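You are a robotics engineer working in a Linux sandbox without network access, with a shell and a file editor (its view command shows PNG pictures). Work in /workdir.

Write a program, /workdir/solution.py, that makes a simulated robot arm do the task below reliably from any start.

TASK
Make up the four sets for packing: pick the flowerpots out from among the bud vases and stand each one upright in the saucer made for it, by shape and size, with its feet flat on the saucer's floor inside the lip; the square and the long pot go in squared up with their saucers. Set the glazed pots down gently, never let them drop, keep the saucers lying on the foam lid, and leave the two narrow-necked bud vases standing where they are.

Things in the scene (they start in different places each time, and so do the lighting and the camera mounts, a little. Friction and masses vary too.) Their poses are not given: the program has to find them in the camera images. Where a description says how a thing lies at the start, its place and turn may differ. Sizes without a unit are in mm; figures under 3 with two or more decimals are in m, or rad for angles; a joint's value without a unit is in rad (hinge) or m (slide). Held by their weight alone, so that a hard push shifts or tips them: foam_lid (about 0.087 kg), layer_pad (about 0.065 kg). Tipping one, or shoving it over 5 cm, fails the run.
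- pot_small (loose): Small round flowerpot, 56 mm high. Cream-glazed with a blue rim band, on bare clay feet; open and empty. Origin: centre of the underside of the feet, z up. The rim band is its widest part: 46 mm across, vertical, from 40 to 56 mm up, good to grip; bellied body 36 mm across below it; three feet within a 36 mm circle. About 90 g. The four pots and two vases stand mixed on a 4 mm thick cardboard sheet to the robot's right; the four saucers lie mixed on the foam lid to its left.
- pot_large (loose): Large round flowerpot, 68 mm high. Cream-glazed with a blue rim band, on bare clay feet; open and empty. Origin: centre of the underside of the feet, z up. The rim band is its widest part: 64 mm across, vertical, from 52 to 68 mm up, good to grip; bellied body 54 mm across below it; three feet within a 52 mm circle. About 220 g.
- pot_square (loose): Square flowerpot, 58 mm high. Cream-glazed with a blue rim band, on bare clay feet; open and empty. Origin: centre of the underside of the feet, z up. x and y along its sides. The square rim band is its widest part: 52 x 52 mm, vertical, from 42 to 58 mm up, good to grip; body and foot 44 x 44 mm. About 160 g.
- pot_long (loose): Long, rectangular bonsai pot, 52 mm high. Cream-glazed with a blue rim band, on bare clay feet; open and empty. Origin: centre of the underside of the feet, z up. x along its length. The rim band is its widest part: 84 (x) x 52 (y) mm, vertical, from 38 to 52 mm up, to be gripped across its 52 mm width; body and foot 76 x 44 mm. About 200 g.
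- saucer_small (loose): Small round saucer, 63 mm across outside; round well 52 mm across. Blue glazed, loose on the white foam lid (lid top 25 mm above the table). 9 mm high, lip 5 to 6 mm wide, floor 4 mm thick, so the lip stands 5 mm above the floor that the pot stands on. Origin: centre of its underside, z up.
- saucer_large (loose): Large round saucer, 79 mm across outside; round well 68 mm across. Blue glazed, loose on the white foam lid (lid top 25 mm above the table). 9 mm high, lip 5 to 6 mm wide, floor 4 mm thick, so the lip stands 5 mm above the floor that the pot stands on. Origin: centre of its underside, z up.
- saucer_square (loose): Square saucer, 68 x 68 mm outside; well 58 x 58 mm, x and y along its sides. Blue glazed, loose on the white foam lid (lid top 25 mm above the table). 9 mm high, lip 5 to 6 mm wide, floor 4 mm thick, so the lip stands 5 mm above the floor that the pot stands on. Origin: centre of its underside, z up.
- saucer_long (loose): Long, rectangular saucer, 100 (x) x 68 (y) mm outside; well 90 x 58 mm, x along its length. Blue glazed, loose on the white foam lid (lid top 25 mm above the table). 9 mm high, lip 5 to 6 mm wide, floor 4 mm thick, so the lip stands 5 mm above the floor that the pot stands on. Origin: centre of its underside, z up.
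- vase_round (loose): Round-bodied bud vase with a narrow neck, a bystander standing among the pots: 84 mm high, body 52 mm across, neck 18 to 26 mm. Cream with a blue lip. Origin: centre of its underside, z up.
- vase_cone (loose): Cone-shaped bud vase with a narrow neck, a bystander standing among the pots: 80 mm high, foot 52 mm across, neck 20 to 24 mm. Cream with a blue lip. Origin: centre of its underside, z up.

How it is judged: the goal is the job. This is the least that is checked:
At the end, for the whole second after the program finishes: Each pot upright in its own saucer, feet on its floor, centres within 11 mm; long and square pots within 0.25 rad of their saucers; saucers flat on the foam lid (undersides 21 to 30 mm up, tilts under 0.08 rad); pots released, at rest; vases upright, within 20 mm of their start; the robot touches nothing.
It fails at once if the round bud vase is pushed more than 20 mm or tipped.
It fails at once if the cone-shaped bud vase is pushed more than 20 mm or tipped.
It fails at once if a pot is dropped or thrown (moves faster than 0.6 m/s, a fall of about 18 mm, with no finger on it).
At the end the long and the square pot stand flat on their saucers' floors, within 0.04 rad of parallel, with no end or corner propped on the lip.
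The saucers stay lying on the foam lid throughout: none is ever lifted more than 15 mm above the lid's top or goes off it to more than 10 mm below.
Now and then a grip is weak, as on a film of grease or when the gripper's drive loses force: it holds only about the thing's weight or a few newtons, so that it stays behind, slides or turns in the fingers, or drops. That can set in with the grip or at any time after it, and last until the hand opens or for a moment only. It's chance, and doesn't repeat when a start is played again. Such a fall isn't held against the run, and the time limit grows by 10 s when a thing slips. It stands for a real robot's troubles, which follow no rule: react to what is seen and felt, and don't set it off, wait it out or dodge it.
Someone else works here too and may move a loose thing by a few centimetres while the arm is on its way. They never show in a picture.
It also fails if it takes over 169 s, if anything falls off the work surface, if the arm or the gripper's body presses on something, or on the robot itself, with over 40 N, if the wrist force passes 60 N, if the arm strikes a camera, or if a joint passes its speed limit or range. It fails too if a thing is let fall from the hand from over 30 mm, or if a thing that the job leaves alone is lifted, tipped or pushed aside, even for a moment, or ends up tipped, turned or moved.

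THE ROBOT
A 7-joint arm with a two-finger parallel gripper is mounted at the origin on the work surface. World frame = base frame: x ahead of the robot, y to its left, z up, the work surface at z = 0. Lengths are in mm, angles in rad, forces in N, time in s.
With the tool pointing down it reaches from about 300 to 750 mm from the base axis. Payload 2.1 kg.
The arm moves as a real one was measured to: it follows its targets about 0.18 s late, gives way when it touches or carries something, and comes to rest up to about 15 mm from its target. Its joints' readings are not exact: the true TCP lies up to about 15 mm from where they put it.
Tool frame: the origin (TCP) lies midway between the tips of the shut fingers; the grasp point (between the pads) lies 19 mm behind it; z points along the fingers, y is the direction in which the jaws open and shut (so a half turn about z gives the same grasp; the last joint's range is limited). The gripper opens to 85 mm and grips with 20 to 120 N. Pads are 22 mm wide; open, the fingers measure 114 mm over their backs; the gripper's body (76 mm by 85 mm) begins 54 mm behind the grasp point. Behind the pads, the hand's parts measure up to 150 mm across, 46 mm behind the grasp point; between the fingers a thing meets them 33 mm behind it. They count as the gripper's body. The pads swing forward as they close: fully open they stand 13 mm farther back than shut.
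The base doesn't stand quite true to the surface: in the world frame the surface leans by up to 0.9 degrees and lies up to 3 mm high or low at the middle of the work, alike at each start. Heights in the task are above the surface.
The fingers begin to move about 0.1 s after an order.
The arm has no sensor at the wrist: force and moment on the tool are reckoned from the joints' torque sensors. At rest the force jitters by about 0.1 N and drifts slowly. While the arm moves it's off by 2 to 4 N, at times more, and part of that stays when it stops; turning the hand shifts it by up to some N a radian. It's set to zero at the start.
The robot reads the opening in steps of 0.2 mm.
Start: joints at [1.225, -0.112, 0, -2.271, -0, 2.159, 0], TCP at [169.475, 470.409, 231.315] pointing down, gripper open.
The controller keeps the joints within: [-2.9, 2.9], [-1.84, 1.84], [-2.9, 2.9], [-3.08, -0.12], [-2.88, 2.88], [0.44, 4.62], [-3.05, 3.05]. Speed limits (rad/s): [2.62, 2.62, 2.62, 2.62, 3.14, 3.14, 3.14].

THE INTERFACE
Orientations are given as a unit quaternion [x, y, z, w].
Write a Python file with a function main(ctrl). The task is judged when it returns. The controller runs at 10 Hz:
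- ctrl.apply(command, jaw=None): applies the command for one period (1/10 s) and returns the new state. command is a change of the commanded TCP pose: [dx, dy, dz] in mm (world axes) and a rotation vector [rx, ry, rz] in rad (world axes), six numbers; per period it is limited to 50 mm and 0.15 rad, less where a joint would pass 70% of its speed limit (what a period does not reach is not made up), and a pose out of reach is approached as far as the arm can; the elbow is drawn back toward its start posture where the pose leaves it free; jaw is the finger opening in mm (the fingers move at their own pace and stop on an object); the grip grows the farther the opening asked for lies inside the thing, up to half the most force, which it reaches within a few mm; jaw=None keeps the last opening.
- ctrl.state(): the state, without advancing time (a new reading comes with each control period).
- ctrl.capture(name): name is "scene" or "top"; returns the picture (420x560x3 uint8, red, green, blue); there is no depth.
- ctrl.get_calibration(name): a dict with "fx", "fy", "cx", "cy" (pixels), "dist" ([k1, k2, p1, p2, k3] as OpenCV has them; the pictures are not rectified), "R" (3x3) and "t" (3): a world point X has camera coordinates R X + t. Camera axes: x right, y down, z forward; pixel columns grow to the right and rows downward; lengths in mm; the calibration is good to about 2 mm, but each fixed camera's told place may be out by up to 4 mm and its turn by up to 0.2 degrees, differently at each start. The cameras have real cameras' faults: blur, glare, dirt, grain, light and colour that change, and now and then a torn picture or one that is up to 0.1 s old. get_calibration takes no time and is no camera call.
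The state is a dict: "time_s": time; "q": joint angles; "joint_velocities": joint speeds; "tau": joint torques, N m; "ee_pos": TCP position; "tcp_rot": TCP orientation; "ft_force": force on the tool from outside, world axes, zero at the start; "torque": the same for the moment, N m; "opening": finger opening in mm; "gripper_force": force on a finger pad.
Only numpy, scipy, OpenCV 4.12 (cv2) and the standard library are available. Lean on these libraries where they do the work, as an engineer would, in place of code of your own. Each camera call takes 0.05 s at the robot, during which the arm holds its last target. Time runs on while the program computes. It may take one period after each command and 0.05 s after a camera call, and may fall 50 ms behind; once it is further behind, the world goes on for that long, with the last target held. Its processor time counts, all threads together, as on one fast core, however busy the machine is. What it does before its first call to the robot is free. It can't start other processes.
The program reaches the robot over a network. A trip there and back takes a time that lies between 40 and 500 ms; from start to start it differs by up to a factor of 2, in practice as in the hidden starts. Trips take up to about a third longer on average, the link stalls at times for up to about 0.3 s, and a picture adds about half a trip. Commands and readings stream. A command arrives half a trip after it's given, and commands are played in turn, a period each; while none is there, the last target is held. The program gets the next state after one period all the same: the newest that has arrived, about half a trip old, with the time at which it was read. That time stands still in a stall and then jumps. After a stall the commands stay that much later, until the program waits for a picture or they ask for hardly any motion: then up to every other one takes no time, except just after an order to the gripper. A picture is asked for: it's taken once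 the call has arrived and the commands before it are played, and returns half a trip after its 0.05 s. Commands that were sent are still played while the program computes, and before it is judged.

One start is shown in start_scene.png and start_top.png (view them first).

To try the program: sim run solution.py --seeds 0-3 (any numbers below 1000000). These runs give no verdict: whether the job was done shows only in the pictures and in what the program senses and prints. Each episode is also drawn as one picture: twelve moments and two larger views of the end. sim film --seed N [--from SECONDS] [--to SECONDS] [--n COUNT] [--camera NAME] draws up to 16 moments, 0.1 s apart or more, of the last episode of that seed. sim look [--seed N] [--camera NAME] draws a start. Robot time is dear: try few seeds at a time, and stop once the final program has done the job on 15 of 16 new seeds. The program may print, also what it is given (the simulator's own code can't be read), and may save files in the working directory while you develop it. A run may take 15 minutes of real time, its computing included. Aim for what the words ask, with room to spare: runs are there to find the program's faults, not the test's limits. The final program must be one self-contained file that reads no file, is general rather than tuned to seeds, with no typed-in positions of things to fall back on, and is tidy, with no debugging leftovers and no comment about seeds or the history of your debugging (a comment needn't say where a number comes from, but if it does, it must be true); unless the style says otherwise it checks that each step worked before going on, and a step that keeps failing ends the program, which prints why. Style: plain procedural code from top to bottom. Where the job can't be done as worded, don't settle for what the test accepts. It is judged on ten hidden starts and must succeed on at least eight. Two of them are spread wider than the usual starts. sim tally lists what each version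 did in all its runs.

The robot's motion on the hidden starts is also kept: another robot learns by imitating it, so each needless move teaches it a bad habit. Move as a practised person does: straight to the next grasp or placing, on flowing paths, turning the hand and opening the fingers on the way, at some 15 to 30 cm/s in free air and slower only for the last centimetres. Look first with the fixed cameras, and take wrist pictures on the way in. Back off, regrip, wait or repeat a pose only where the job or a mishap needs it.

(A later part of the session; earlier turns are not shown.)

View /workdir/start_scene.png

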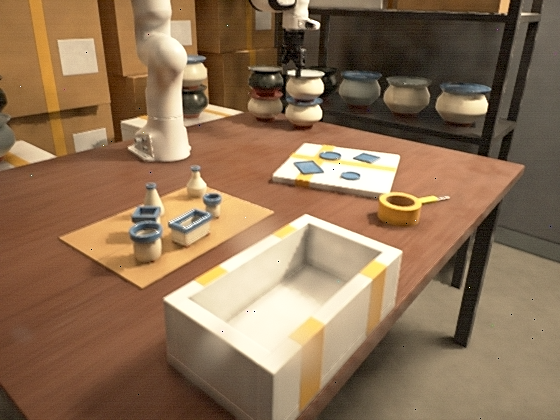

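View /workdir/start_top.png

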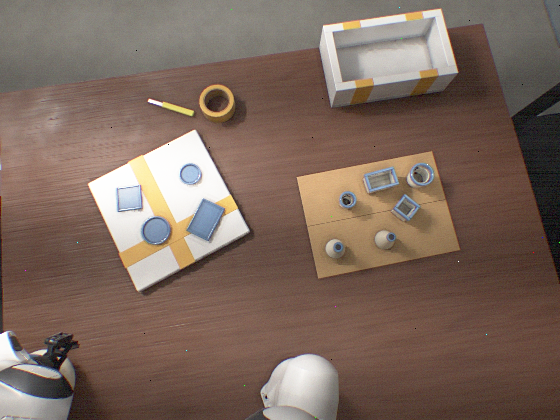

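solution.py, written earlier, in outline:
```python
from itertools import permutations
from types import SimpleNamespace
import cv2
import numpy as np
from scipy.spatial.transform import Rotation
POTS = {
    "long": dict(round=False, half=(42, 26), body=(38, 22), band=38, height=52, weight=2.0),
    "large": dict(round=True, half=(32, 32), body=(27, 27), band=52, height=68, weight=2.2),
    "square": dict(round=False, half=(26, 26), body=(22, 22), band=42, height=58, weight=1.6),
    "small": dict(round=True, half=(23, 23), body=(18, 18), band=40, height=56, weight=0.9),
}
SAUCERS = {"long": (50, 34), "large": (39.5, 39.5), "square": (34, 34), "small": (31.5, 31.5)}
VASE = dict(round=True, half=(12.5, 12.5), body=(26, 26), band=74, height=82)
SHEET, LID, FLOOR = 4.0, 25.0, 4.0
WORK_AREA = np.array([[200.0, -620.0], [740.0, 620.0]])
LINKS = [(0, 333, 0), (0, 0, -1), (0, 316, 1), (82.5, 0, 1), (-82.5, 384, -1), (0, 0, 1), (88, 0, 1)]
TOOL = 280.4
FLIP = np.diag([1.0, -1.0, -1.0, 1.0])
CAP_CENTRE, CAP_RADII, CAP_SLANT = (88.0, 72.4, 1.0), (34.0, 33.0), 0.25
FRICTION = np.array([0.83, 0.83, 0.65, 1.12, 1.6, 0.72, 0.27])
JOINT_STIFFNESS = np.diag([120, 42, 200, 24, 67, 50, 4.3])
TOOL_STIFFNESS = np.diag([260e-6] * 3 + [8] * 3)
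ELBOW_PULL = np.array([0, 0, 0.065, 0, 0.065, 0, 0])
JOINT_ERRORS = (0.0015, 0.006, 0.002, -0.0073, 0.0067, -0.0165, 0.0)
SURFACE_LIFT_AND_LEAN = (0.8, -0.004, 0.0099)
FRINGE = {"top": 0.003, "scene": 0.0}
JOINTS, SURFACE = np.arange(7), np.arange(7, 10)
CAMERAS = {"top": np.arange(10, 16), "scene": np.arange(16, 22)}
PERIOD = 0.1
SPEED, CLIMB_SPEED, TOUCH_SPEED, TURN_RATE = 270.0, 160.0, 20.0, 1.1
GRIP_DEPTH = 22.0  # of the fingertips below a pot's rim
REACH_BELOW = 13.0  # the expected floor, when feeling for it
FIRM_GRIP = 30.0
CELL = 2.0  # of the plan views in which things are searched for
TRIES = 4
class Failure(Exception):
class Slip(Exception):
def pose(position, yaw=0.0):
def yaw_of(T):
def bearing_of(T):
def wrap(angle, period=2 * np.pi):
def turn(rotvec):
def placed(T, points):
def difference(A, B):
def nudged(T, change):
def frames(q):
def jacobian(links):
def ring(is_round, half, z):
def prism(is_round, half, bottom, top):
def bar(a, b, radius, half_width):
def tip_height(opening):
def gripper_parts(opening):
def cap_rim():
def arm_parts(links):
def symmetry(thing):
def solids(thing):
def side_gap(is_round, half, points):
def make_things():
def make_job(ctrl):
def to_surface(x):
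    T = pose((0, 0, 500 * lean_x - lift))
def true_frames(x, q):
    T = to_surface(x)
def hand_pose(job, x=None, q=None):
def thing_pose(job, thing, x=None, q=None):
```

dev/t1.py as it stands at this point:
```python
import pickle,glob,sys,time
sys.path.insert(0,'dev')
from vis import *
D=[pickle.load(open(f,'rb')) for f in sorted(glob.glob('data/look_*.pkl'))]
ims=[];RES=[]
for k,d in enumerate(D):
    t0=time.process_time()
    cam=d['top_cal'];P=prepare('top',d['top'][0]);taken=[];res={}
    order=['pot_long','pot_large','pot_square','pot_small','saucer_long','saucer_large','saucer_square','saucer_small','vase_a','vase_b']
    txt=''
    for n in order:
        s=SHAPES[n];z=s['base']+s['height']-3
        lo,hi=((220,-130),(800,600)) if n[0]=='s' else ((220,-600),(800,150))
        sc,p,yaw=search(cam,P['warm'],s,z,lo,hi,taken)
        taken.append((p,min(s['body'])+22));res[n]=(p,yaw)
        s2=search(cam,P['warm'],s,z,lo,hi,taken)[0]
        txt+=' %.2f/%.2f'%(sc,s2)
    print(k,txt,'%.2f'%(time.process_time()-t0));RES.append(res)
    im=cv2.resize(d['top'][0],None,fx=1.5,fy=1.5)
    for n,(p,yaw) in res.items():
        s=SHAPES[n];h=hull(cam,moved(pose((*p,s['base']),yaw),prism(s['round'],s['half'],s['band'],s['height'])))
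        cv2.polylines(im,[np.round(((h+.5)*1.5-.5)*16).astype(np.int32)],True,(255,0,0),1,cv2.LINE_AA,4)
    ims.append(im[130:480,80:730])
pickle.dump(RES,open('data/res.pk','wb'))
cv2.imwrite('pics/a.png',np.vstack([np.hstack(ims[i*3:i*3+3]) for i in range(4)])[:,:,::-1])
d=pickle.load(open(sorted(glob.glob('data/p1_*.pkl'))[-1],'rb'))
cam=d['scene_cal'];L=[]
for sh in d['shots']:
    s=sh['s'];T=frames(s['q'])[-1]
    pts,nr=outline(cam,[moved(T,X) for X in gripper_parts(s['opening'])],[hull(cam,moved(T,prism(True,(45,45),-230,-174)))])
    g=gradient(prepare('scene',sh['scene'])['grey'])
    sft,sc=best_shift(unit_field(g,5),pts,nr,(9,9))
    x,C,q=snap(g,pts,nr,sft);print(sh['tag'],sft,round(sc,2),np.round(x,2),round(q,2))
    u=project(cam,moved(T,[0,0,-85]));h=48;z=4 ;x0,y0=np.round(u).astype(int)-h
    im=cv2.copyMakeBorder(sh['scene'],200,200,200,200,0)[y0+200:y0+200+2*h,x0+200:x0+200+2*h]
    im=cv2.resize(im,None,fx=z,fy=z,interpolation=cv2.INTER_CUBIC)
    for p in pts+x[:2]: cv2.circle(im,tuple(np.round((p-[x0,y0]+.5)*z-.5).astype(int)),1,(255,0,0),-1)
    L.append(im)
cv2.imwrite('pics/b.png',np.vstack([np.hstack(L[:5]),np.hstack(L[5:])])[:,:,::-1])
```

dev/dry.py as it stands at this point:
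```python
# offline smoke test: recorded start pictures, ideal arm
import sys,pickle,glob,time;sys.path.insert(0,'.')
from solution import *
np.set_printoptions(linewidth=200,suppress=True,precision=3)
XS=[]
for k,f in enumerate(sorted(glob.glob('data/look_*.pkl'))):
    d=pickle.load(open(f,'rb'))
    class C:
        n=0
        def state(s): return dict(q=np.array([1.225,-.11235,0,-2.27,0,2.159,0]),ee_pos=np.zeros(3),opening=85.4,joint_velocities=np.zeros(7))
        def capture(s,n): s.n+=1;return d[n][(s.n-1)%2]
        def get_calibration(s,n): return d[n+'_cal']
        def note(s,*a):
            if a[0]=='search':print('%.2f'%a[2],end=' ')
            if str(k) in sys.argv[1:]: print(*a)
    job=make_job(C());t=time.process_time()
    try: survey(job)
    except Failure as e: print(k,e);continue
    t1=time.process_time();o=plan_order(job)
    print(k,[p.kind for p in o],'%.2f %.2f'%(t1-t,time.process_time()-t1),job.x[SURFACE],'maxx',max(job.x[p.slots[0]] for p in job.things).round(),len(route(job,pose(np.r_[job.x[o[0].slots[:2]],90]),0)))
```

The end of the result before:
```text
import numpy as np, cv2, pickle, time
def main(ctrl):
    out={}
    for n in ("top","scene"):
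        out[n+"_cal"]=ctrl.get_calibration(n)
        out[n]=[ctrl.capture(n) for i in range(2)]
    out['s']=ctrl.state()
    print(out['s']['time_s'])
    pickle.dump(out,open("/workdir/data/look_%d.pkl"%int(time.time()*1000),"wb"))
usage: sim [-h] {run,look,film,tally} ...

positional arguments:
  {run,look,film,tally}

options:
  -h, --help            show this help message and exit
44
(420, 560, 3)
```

```bash
cd /workdir && mkdir -p data/tops && cp pics/look_2.png data/tops/103.png && time (for s in $(seq 200 259); do f=$(sim look --seed $s --camera top | sed 's/picture: //'); mv $f data/tops/$s.png; done); ls data/tops | wc -l
python - <<'E'
import cv2,glob,numpy as np
fs=sorted(glob.glob('data/tops/*.png'))
ims=[]
for f in fs:
    im=cv2.imread(f)[105:315,60:280].copy();cv2.putText(im,f[10:13],(2,12),0,.45,(0,0,255),1);ims.append(im)
ims+= [ims[0]*0]*(-len(ims)%8)
cv2.imwrite('pics/a.png',np.vstack([np.hstack(ims[i:i+8]) for i in range(0,len(ims),8)]))
E
```

View /workdir/pics/a.png

```text
61

real	5m11.896s
user	0m3.440s
sys	0m1.081s
```

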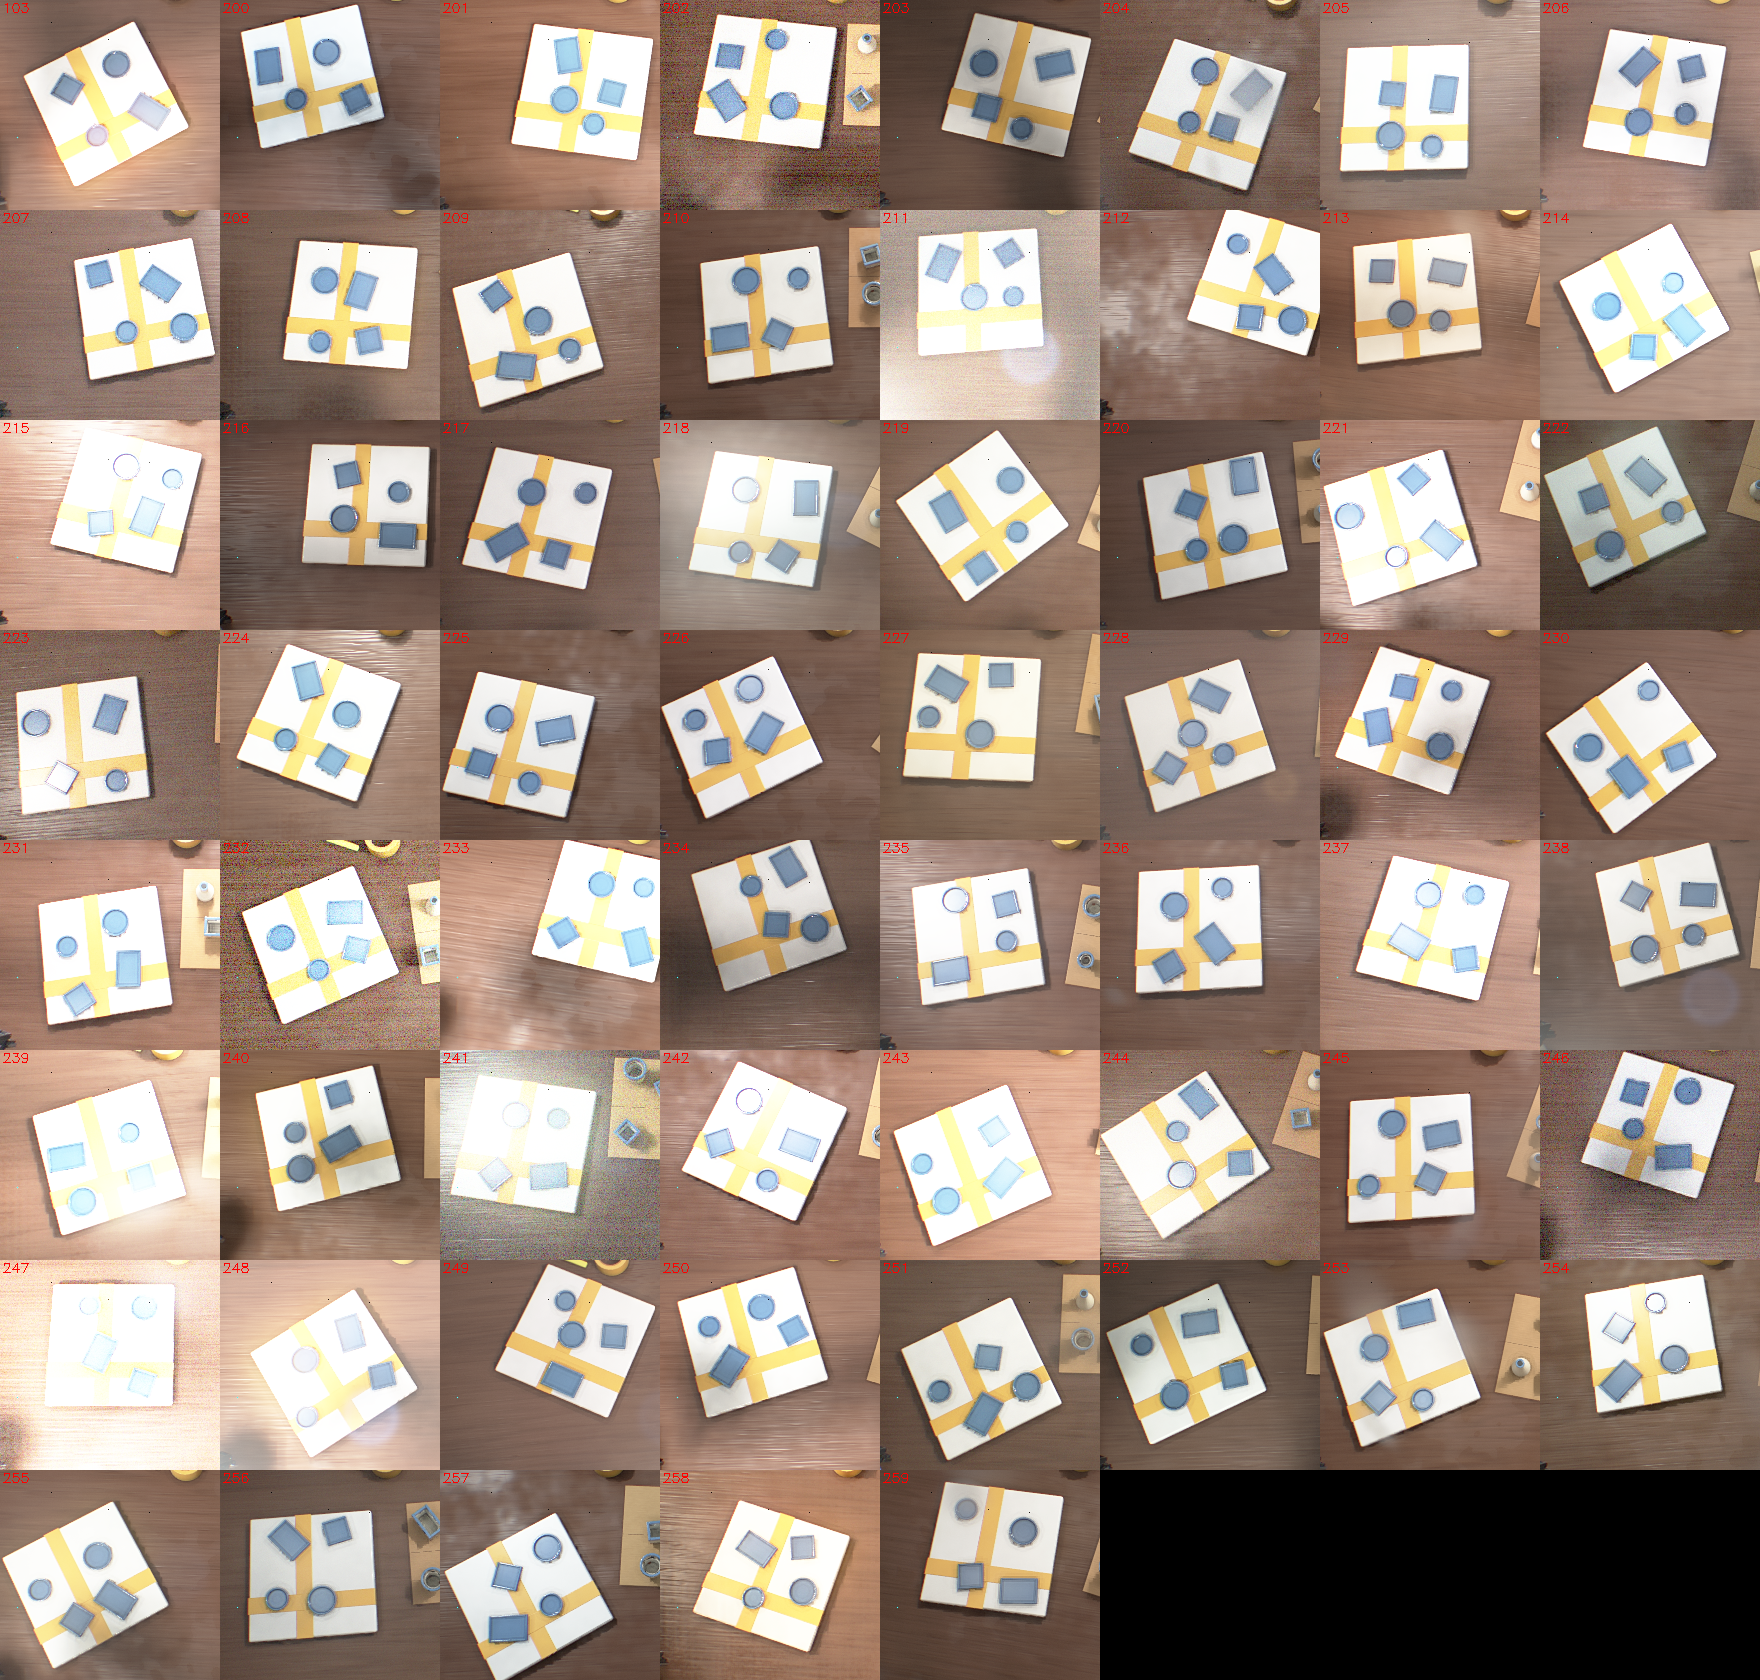

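```bash
cd /workdir && cat > dev/tops.py <<'E'
# offline: detector on drawn top pictures with a nominal calibration
import sys,pickle,glob,time;sys.path.insert(0,'.')
import solution as S
from solution import *
np.set_printoptions(linewidth=200,suppress=True,precision=2)
d=pickle.load(open(sorted(glob.glob('data/look_*.pkl'))[0],'rb'))
def mk(im):
    class C:
        def state(s): return dict(q=np.array([1.225,-.11235,0,-2.27,0,2.159,0]),opening=85.4,joint_velocities=np.zeros(7))
        def capture(s,n): return im
        def get_calibration(s,n): return d[n+'_cal']
    return make_job(C())
if __name__=='__main__':
  ims=[];orig=S.search
  for f in sorted(glob.glob('data/tops/*.png')):
    im=cv2.imread(f)[:,:,::-1].copy();job=mk(im);sc={}
    def srch(job,top,t,a):
        v=orig(job,top,t,a);sc[t.name]=v[0];return v
    S.search=srch
    top=take_picture(job,'top');missing=list(job.things)
    for least in (.78,.66,.5,.3):
        while missing and first_find(job,top,missing[0],least): missing.pop(0)
    print(f[10:13],np.array([sc.get(t.name,0) for t in job.things]))
    draw_shapes(job,top);o=im.copy()
    for t in job.things:
        if not t.lost: cv2.polylines(o,[np.round(top.shapes[t.name][-1]*16).astype(np.int32)],True,(255,0,0),1,cv2.LINE_AA,4)
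    o=o[100:310,60:510].copy();cv2.putText(o,f[10:13],(2,12),0,.45,(255,0,0),1);ims.append(o)
  ims+=[ims[0]*0]*(-len(ims)%32)
  for k in range(len(ims)//32):
    cv2.imwrite('pics/t%d.png'%k,np.vstack([np.hstack(ims[i:i+4]) for i in range(32*k,32*k+32,4)])[:,:,::-1])
E
OMP_NUM_THREADS=1 python dev/tops.py
```

View /workdir/pics/t0.png

View /workdir/pics/t1.png

```text
103 [0.96 0.98 0.9  0.99 0.72 0.98 0.95 0.64 1.   0.88]
200 [0.93 0.99 0.95 0.99 0.97 0.99 0.93 0.97 1.06 1.01]
201 [0.92 0.99 0.93 0.98 0.98 0.99 0.97 0.98 1.05 0.95]
202 [0.88 0.97 0.92 0.96 0.92 0.95 0.9  0.96 1.02 0.86]
203 [0.96 0.99 0.92 0.99 0.97 0.99 0.96 0.98 1.08 0.97]
204 [0.95 0.97 0.94 0.97 0.7  0.96 0.89 0.97 0.98 0.9 ]
205 [0.96 0.99 0.97 0.99 0.93 0.97 0.93 0.98 1.   0.94]
206 [0.89 0.98 0.88 0.98 0.92 0.93 0.92 0.97 1.08 1.02]
207 [0.83 0.97 0.95 0.98 0.96 0.95 0.93 0.98 1.04 0.96]
208 [0.96 0.99 0.94 0.99 0.93 0.98 0.96 0.98 1.04 0.98]
209 [0.86 0.99 0.95 0.98 0.94 0.98 0.93 0.97 0.99 0.91]
210 [0.89 0.99 0.92 0.99 0.98 0.98 0.96 0.99 1.05 0.97]
211 [0.89 0.88 0.87 0.92 0.89 0.95 0.9  0.95 1.03 0.89]
212 [0.95 0.99 0.95 0.99 0.93 0.98 0.94 0.99 1.07 1.05]
213 [0.92 0.95 0.84 0.97 0.89 0.97 0.96 0.94 1.04 0.84]
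214 [0.94 0.99 0.93 0.97 0.97 0.99 0.97 0.99 1.05 0.94]
215 [0.97 0.98 0.95 0.99 0.92 0.86 0.93 0.94 1.01 0.93]
216 [0.96 0.99 0.94 0.99 0.95 0.98 0.94 0.99 1.08 1.02]
217 [0.89 0.99 0.96 0.99 0.97 0.97 0.94 0.98 1.02 0.85]
218 [0.94 0.99 0.93 0.99 0.96 0.91 0.91 0.96 1.05 1.02]
219 [0.97 0.99 0.96 0.99 0.97 0.99 0.94 0.98 1.08 0.97]
220 [0.96 0.99 0.95 0.99 0.98 0.99 0.96 0.99 1.08 0.95]
221 [0.97 0.99 0.96 0.99 0.92 0.95 0.97 0.95 1.03 0.99]
222 [0.96 0.98 0.95 0.96 0.89 0.95 0.94 0.92 0.98 0.95]
223 [0.91 0.97 0.93 0.98 0.9  0.92 0.76 0.94 0.99 0.84]
224 [0.89 0.99 0.92 0.99 0.95 0.99 0.95 0.98 1.09 0.97]
225 [0.87 0.99 0.95 0.99 0.97 0.99 0.94 0.98 1.07 1.02]
226 [0.93 0.99 0.95 0.98 0.95 0.99 0.96 0.99 1.05 0.98]
227 [0.97 0.99 0.93 0.98 0.93 0.99 0.95 0.99 1.04 0.98]
228 [0.94 0.9  0.95 0.98 0.97 0.97 0.92 0.96 0.88 0.85]
229 [0.94 0.98 0.94 0.98 0.94 0.98 0.96 0.98 1.06 1.03]
230 [0.96 0.99 0.97 0.99 0.95 0.99 0.97 0.99 0.95 0.92]
231 [0.97 0.99 0.84 0.98 0.93 0.97 0.94 0.98 1.01 1.  ]
232 [0.89 0.94 0.88 0.94 0.89 0.93 0.89 0.94 0.96 0.8 ]
233 [0.97 0.99 0.95 0.98 0.92 0.98 0.96 0.99 1.06 0.97]
234 [0.91 0.99 0.92 0.99 0.96 0.97 0.97 0.97 1.06 0.98]
235 [0.92 0.97 0.96 0.99 0.95 0.94 0.93 0.97 1.08 0.97]
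236 [0.96 0.99 0.96 0.98 0.93 0.99 0.97 0.99 0.97 0.94]
237 [0.97 0.99 0.96 0.97 0.89 0.97 0.95 0.98 1.05 1.04]
238 [0.97 0.99 0.93 0.99 0.97 0.96 0.94 0.95 0.96 0.96]
239 [0.94 0.97 0.85 0.97 0.97 0.97 0.8  0.95 1.01 0.89]
240 [0.94 0.99 0.94 0.99 0.97 0.95 0.97 0.98 1.04 0.99]
241 [0.84 0.96 0.92 0.97 0.73 0.55 0.5  0.65 0.86 0.45]
242 [0.97 0.99 0.95 0.99 0.94 0.76 0.7  0.98 1.05 1.02]
243 [0.92 0.95 0.88 0.96 0.93 0.96 0.95 0.98 1.04 0.86]
244 [0.82 0.97 0.96 0.97 0.94 0.94 0.91 0.96 0.89 0.88]
245 [0.85 0.99 0.94 0.99 0.97 0.98 0.95 0.95 1.04 1.04]
246 [0.9  0.95 0.86 0.95 0.89 0.93 0.9  0.95 0.86 0.75]
247 [0.59 0.71 0.67 0.78 0.85 0.62 0.72 0.59 0.72 0.7 ]
248 [0.96 0.98 0.96 0.97 0.8  0.62 0.93 0.88 1.06 0.98]
249 [0.97 0.99 0.96 0.99 0.97 0.96 0.95 0.98 0.98 0.86]
250 [0.96 0.99 0.91 0.99 0.92 0.99 0.96 0.99 1.08 0.98]
251 [0.93 0.99 0.89 0.98 0.94 0.96 0.93 0.99 1.06 0.91]
252 [0.96 0.99 0.95 0.99 0.97 0.98 0.94 0.99 1.   0.95]
253 [0.96 0.99 0.91 0.99 0.95 0.98 0.94 0.98 1.08 1.08]
254 [0.95 0.99 0.96 0.99 0.91 0.95 0.87 0.9  1.08 0.92]
255 [0.96 0.99 0.95 0.99 0.93 0.98 0.93 0.98 1.03 0.95]
256 [0.91 0.99 0.95 0.99 0.96 0.97 0.96 0.97 1.01 0.98]
257 [0.96 0.99 0.96 0.99 0.93 0.99 0.95 0.98 1.07 1.07]
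258 [0.88 0.97 0.91 0.97 0.82 0.88 0.75 0.9  1.05 0.9 ]
259 [0.88 0.99 0.95 0.99 0.97 0.99 0.94 0.96 1.06 0.94]
```

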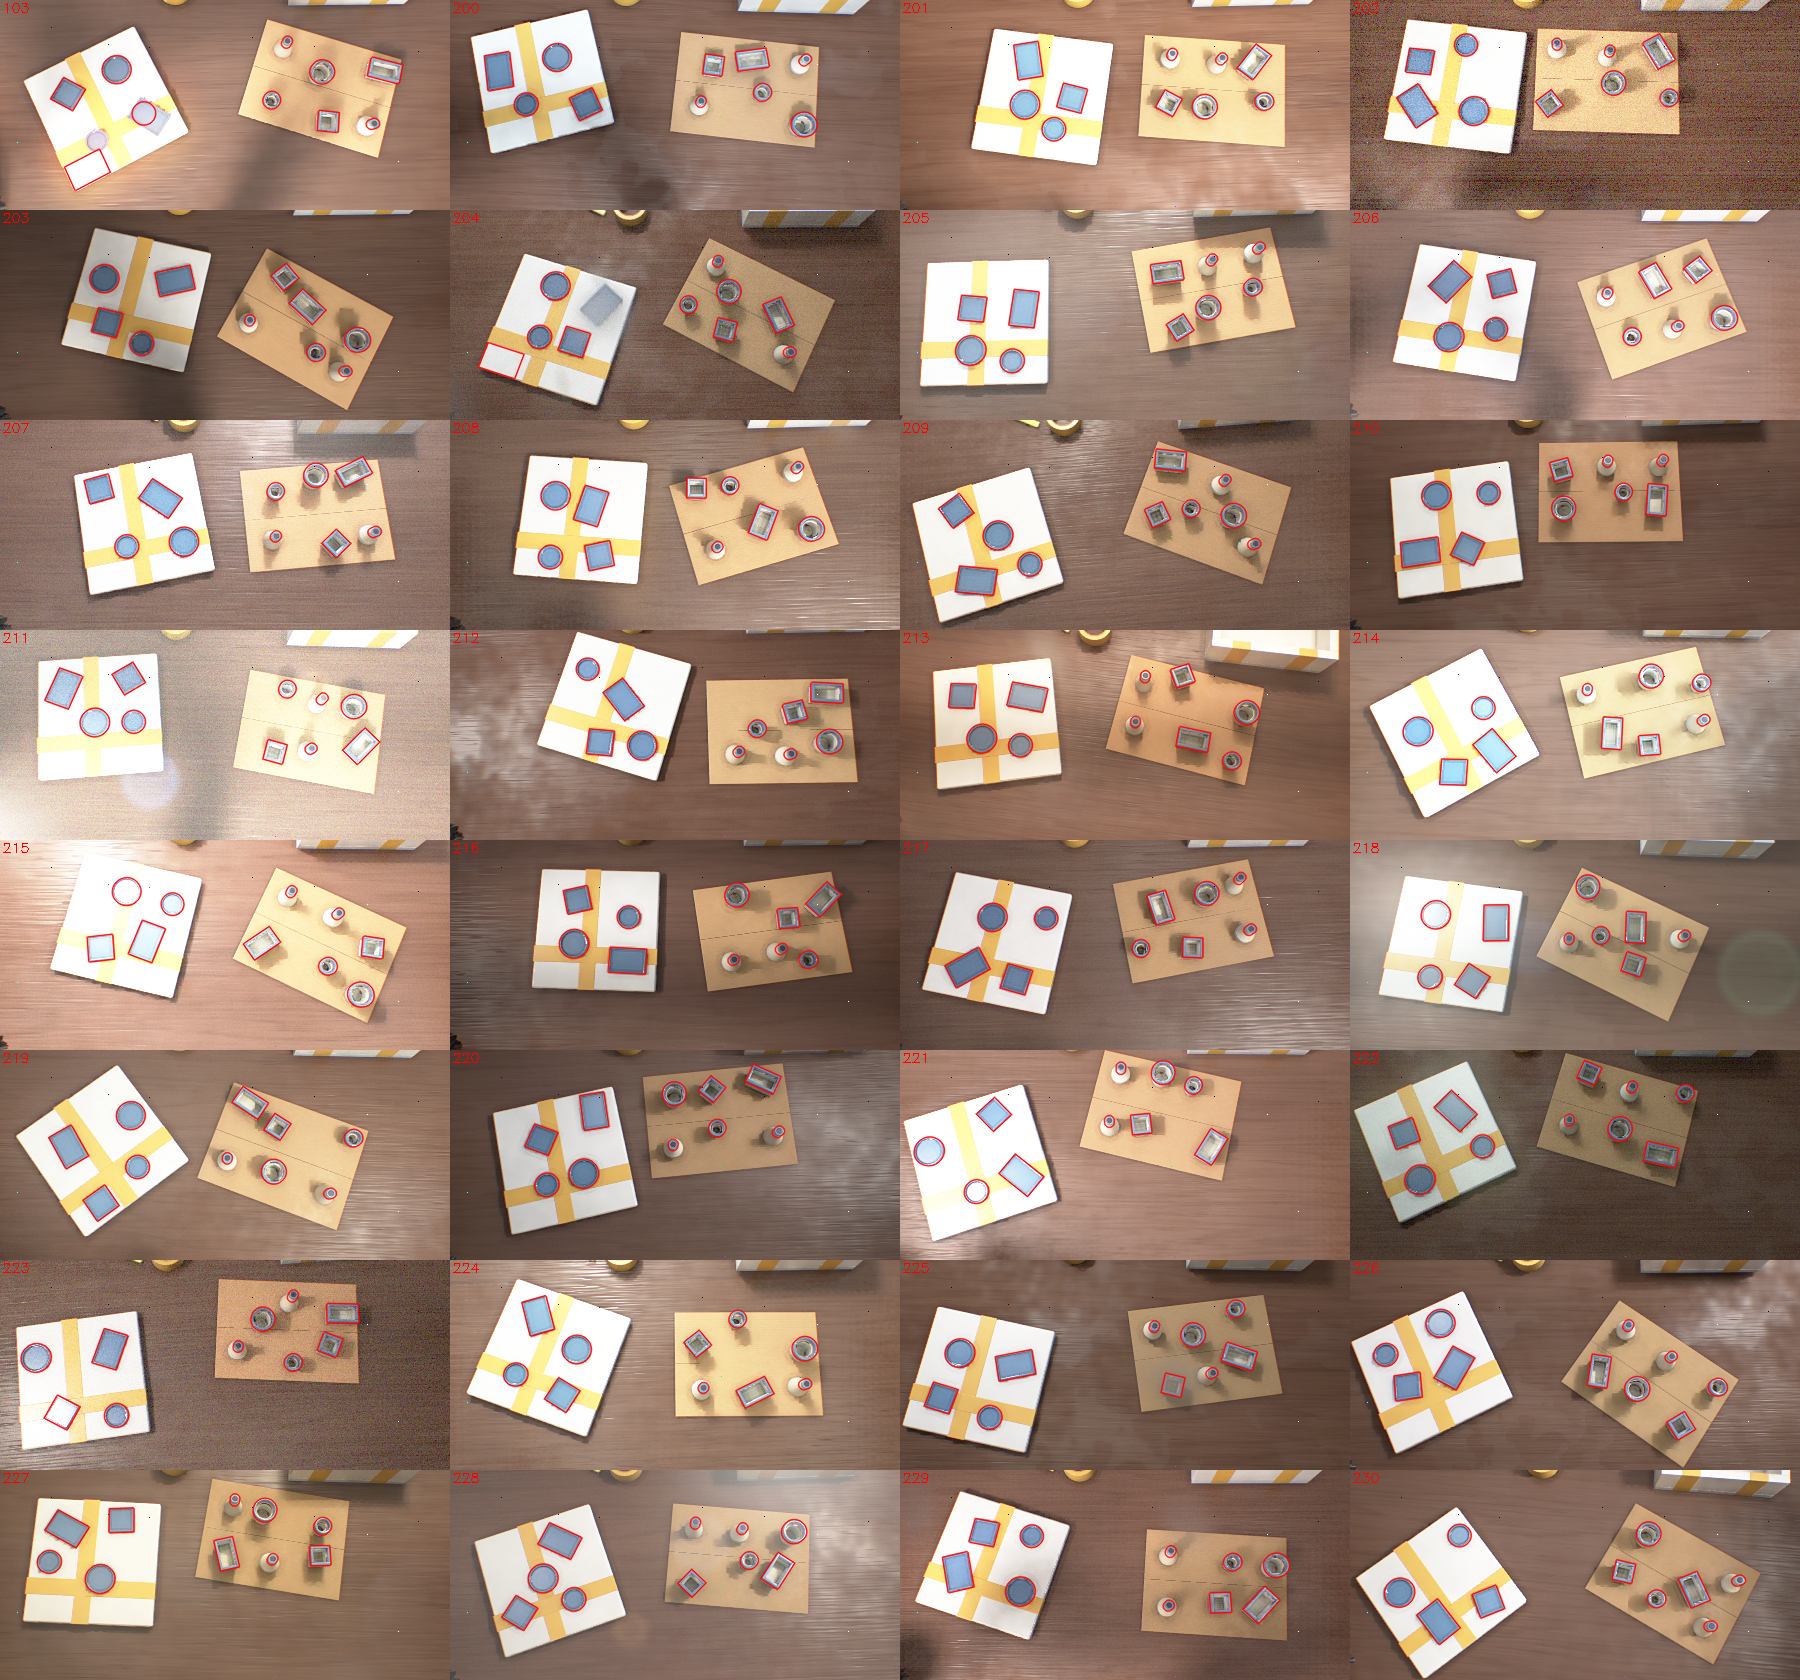

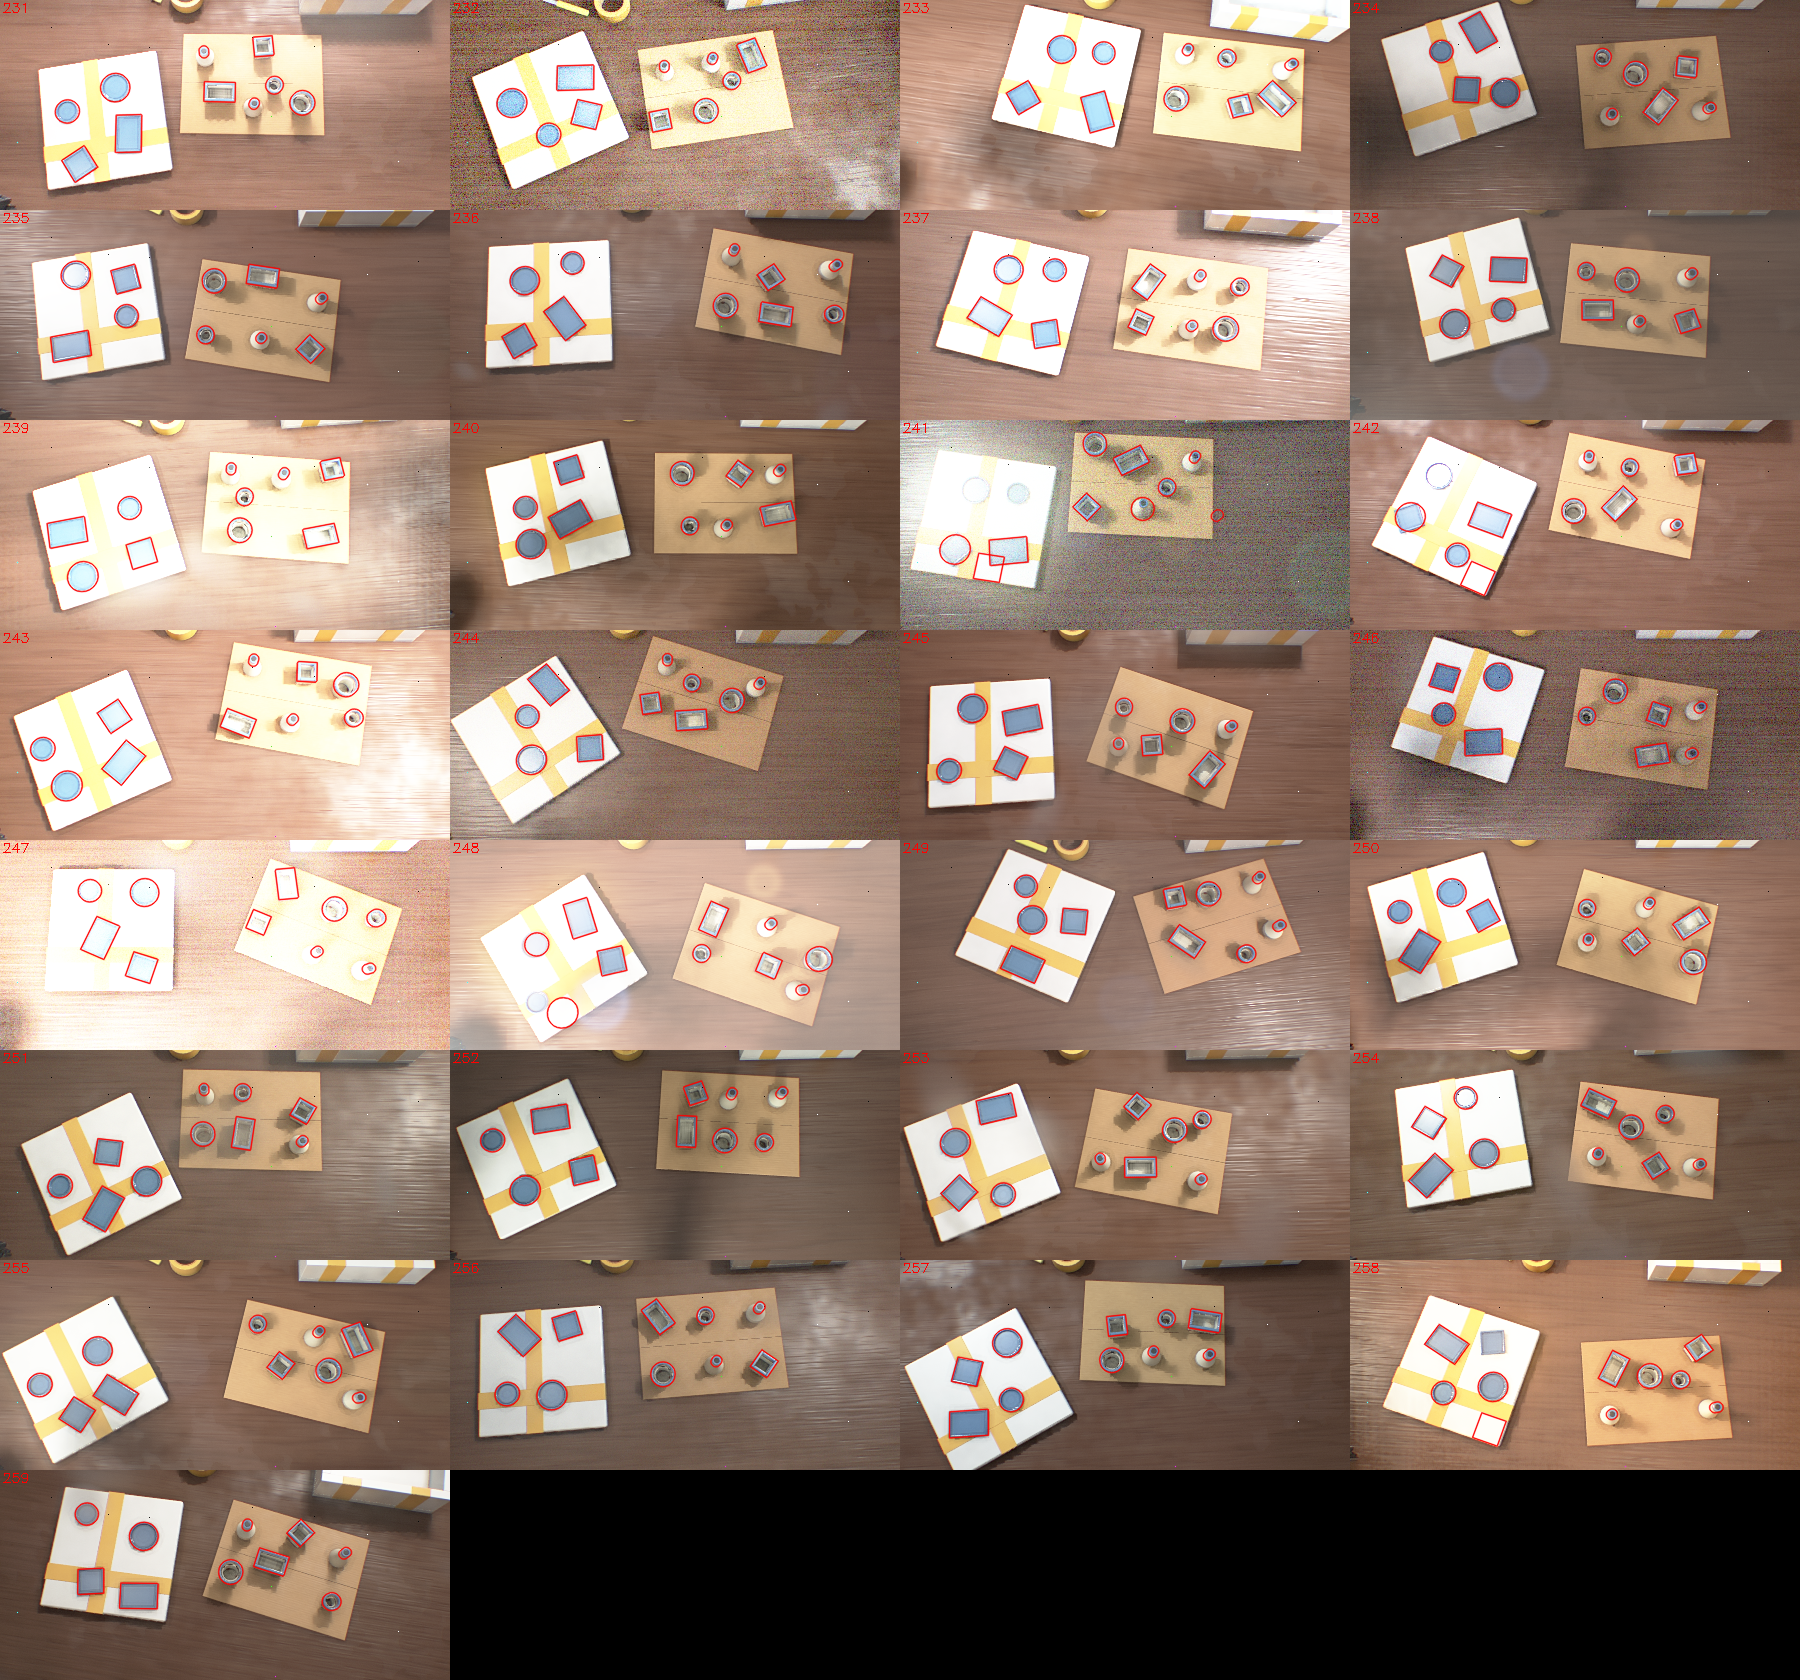

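```bash
cd /workdir && cat > dev/chan.py <<'E'
import sys;sys.path.insert(0,'dev')
from tops import *
W=(1,.5,.25,0)
rows=[];D={w:[] for w in W};Y={w:[] for w in W}
for f in sorted(glob.glob('data/tops/*.png')):
    im=cv2.imread(f)[:,:,::-1].copy();out=[];res={}
    for w in W[::-1]:
        job=mk(im);top=take_picture(job,'top')
        red=2*cv2.GaussianBlur(top.warmth,(1,1),0)*0
        median=cv2.medianBlur(im,3);r,g,b=cv2.split(np.where(cv2.absdiff(im,median)>90,median,im).astype(np.float32))
        r=cv2.warpAffine(r,cv2.getRotationMatrix2D((279.5,209.5),0,.997),(560,420),borderMode=1)
        b=r-top.warmth
        top.warmth=r-w*b;top.colour_edges=gradient(top.warmth)
        area=np.array([[200,0],[740,620.]]);tr=[];ms=[]
        for t in job.saucers.values():
            tr.append(search(job,top,t,area)[0]);locate(job,top,t,area,0)
            m=measure_thing(job,top,t,(1,1));ms.append(m.score if m else 0)
        res[w]=(np.array([job.x[t.slots] for t in job.saucers.values()]),np.array(ms))
        # best false score: each kind with its own true place blocked
        fa=[]
        for t in job.saucers.values():
            keep=[o for o in job.things];job.things=[SimpleNamespace(**vars(t))]
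            fa.append(search(job,top,t,area)[0]);job.things=keep
        out.append('%.2f/%.2f/%.2f'%(min(tr),min(ms),max(np.array(fa)-tr)))
    for w in W:
        for k in range(4):
            if res[1][1][k]>.93:
                D[w].append(res[w][0][k,:2]-res[1][0][k,:2])
                if k in(0,2):Y[w].append(wrap(res[w][0][k,3]-res[1][0][k,3],np.pi/2))
    print(f[10:13],*out[::-1],'|',np.abs(res[0][0]-res[.25][0])[:,:2].max().round(1),np.abs(res[0][0]-res[.5][0])[:,:2].max().round(1))
for w in W: print(w,np.mean(D[w],0),np.std(D[w],0),np.abs(D[w]).max(0),'yaw %.4f %.4f'%(np.std(Y[w]),np.abs(Y[w]).max()))
E
OMP_NUM_THREADS=1 python dev/chan.py
```

```text
103 0.64/0.66/0.28 0.81/0.88/-0.10 0.92/0.96/-0.09 0.93/0.97/-0.09 | 0.3 0.4
200 0.93/0.97/-0.10 0.95/0.98/-0.08 0.95/0.98/-0.08 0.95/0.98/-0.08 | 0.2 0.4
201 0.97/0.98/-0.10 0.97/0.98/-0.13 0.97/0.98/-0.12 0.97/0.98/-0.11 | 0.1 0.2
202 0.90/0.95/-0.15 0.91/0.97/-0.13 0.91/0.97/-0.12 0.91/0.96/-0.12 | 0.4 1.0
203 0.96/0.96/-0.11 0.97/0.98/-0.09 0.96/0.98/-0.09 0.96/0.98/-0.09 | 0.2 0.3
204 0.70/0.77/-0.00 0.85/0.92/-0.09 0.88/0.94/-0.09 0.90/0.95/-0.09 | 0.5 1.2
205 0.93/0.96/-0.09 0.93/0.98/-0.14 0.94/0.96/-0.12 0.94/0.96/-0.09 | 0.4 0.7
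206 0.92/0.95/-0.06 0.94/0.98/-0.08 0.94/0.98/-0.08 0.94/0.98/-0.08 | 0.1 0.3
207 0.93/0.97/-0.14 0.95/0.97/-0.10 0.95/0.97/-0.09 0.95/0.97/-0.09 | 0.7 1.1
208 0.93/0.97/-0.07 0.95/0.98/-0.11 0.95/0.98/-0.09 0.95/0.98/-0.09 | 0.5 0.7
209 0.93/0.97/-0.11 0.94/0.97/-0.09 0.94/0.97/-0.08 0.94/0.97/-0.08 | 0.9 1.5
210 0.96/0.97/-0.05 0.97/0.97/-0.11 0.97/0.97/-0.11 0.97/0.97/-0.09 | 0.7 1.1
211 0.89/0.94/-0.13 0.93/0.97/-0.14 0.94/0.97/-0.12 0.94/0.97/-0.10 | 0.2 0.4
212 0.93/0.97/-0.08 0.94/0.98/-0.12 0.94/0.98/-0.10 0.94/0.98/-0.10 | 0.3 0.7
213 0.89/0.96/-0.01 0.97/0.98/-0.10 0.97/0.98/-0.09 0.97/0.97/-0.09 | 0.6 1.0
214 0.97/0.98/-0.10 0.97/0.98/-0.10 0.97/0.97/-0.10 0.96/0.97/-0.10 | 0.4 0.6
215 0.86/0.90/-0.15 0.90/0.93/-0.17 0.91/0.94/-0.17 0.90/0.93/-0.17 | 0.7 1.1
216 0.94/0.96/-0.10 0.95/0.97/-0.08 0.95/0.98/-0.08 0.96/0.98/-0.08 | 0.9 1.5
217 0.94/0.97/-0.12 0.95/0.98/-0.10 0.96/0.98/-0.09 0.96/0.98/-0.08 | 0.3 0.5
218 0.91/0.94/-0.12 0.95/0.97/-0.08 0.95/0.97/-0.09 0.95/0.97/-0.10 | 0.7 1.5
219 0.94/0.97/-0.09 0.95/0.98/-0.08 0.96/0.98/-0.09 0.96/0.98/-0.09 | 0.1 0.2
220 0.96/0.98/-0.11 0.96/0.98/-0.09 0.96/0.98/-0.09 0.96/0.98/-0.07 | 0.7 1.1
221 0.92/0.96/-0.10 0.94/0.97/-0.10 0.95/0.98/-0.11 0.95/0.96/-0.10 | 1.2 2.0
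222 0.89/0.95/-0.13 0.93/0.96/-0.10 0.93/0.96/-0.11 0.93/0.97/-0.13 | 1.3 1.9
223 0.76/0.83/-0.04 0.81/0.87/-0.03 0.81/0.87/-0.02 0.79/0.85/0.02 | 0.5 1.2
224 0.95/0.98/-0.13 0.95/0.98/-0.12 0.94/0.97/-0.09 0.93/0.97/-0.09 | 0.5 0.9
225 0.94/0.97/-0.08 0.95/0.98/-0.09 0.96/0.98/-0.08 0.96/0.98/-0.08 | 0.6 1.2
226 0.95/0.97/-0.10 0.95/0.97/-0.09 0.95/0.98/-0.09 0.95/0.97/-0.10 | 0.8 1.4
227 0.93/0.98/-0.12 0.94/0.98/-0.10 0.94/0.98/-0.09 0.93/0.98/-0.09 | 0.5 1.0
228 0.92/0.97/-0.17 0.94/0.97/-0.11 0.94/0.97/-0.10 0.94/0.97/-0.09 | 0.5 0.7
229 0.94/0.97/-0.12 0.96/0.98/-0.09 0.96/0.98/-0.09 0.97/0.97/-0.08 | 0.3 0.5
230 0.95/0.98/-0.09 0.96/0.98/-0.09 0.96/0.98/-0.08 0.96/0.97/-0.08 | 0.3 0.5
231 0.93/0.96/-0.09 0.95/0.97/-0.11 0.95/0.97/-0.10 0.95/0.97/-0.10 | 0.5 1.1
232 0.89/0.93/-0.16 0.90/0.94/-0.17 0.90/0.94/-0.17 0.89/0.93/-0.16 | 0.2 0.4
233 0.77/0.97/-0.06 0.78/0.98/-0.09 0.78/0.98/-0.10 0.78/0.98/-0.09 | 0.1 0.2
234 0.96/0.98/-0.08 0.97/0.98/-0.08 0.97/0.98/-0.08 0.97/0.98/-0.09 | 0.1 0.3
235 0.93/0.96/-0.11 0.94/0.98/-0.10 0.94/0.98/-0.12 0.94/0.98/-0.13 | 0.5 1.1
236 0.92/0.97/-0.05 0.94/0.98/-0.07 0.94/0.97/-0.08 0.94/0.97/-0.08 | 0.6 0.9
237 0.89/0.97/-0.12 0.91/0.97/-0.22 0.92/0.98/-0.19 0.91/0.97/-0.14 | 0.7 1.1
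238 0.94/0.96/-0.09 0.96/0.97/-0.14 0.96/0.97/-0.14 0.96/0.97/-0.13 | 0.7 1.0
239 0.80/0.89/-0.03 0.81/0.90/-0.04 0.82/0.91/-0.05 0.81/0.90/-0.04 | 0.4 0.7
240 0.95/0.96/-0.06 0.97/0.98/-0.09 0.97/0.97/-0.09 0.97/0.97/-0.09 | 0.2 0.3
241 0.56/0.77/0.11 0.57/0.63/-0.02 0.58/0.68/-0.05 0.61/0.67/-0.05 | 208.3 207.9
242 0.70/0.71/0.25 0.84/0.88/-0.04 0.87/0.90/-0.05 0.91/0.93/-0.09 | 0.6 1.0
243 0.93/0.97/-0.13 0.94/0.97/-0.15 0.94/0.97/-0.14 0.94/0.97/-0.14 | 0.1 0.2
244 0.91/0.96/-0.15 0.93/0.97/-0.13 0.93/0.97/-0.11 0.94/0.98/-0.10 | 0.7 1.2
245 0.95/0.95/-0.01 0.97/0.97/-0.11 0.97/0.97/-0.10 0.96/0.96/-0.09 | 1.2 1.5
246 0.89/0.94/-0.17 0.92/0.96/-0.13 0.92/0.96/-0.11 0.92/0.97/-0.10 | 0.1 0.3
247 0.59/0.72/-0.05 0.58/0.72/-0.05 0.56/0.71/-0.04 0.51/0.57/-0.02 | 348.3 348.6
248 0.62/0.62/-0.03 0.55/0.61/0.40 0.84/0.94/-0.01 0.63/0.71/0.33 | 212.0 2.0
249 0.95/0.97/-0.11 0.96/0.98/-0.09 0.96/0.98/-0.09 0.96/0.98/-0.09 | 0.3 0.6
250 0.92/0.97/-0.09 0.93/0.98/-0.10 0.94/0.98/-0.10 0.94/0.98/-0.11 | 0.5 0.7
251 0.93/0.97/-0.10 0.94/0.98/-0.09 0.94/0.98/-0.08 0.94/0.98/-0.08 | 0.5 0.8
252 0.94/0.97/-0.05 0.96/0.98/-0.09 0.95/0.98/-0.08 0.95/0.97/-0.08 | 1.0 1.2
253 0.94/0.97/-0.12 0.95/0.98/-0.12 0.95/0.98/-0.11 0.95/0.98/-0.10 | 0.3 0.6
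254 0.87/0.91/-0.07 0.91/0.96/-0.07 0.90/0.96/-0.07 0.88/0.96/-0.07 | 1.1 1.7
255 0.93/0.97/-0.04 0.95/0.98/-0.12 0.95/0.98/-0.10 0.95/0.97/-0.10 | 0.4 0.8
256 0.96/0.98/-0.12 0.96/0.98/-0.09 0.96/0.98/-0.10 0.96/0.98/-0.10 | 0.6 0.9
257 0.93/0.97/-0.16 0.93/0.97/-0.15 0.92/0.98/-0.16 0.92/0.97/-0.10 | 0.4 1.1
258 0.75/0.76/-0.01 0.90/0.97/-0.09 0.93/0.97/-0.13 0.94/0.97/-0.14 | 0.5 0.8
259 0.94/0.97/-0.18 0.93/0.97/-0.07 0.92/0.97/-0.06 0.92/0.97/-0.06 | 0.8 1.3
1 [0. 0.] [0. 0.] [0. 0.] yaw 0.0000 0.0000
0.5 [-0.16  0.73] [ 2.6  14.14] [ 38.02 211.32] yaw 0.0353 0.3690
0.25 [-0.5  -0.31] [0.61 0.62] [2.2  2.21] yaw 0.0062 0.0238
0 [-0.53  0.56] [ 2.7  14.19] [ 37.59 211.58] yaw 0.0095 0.0561
```

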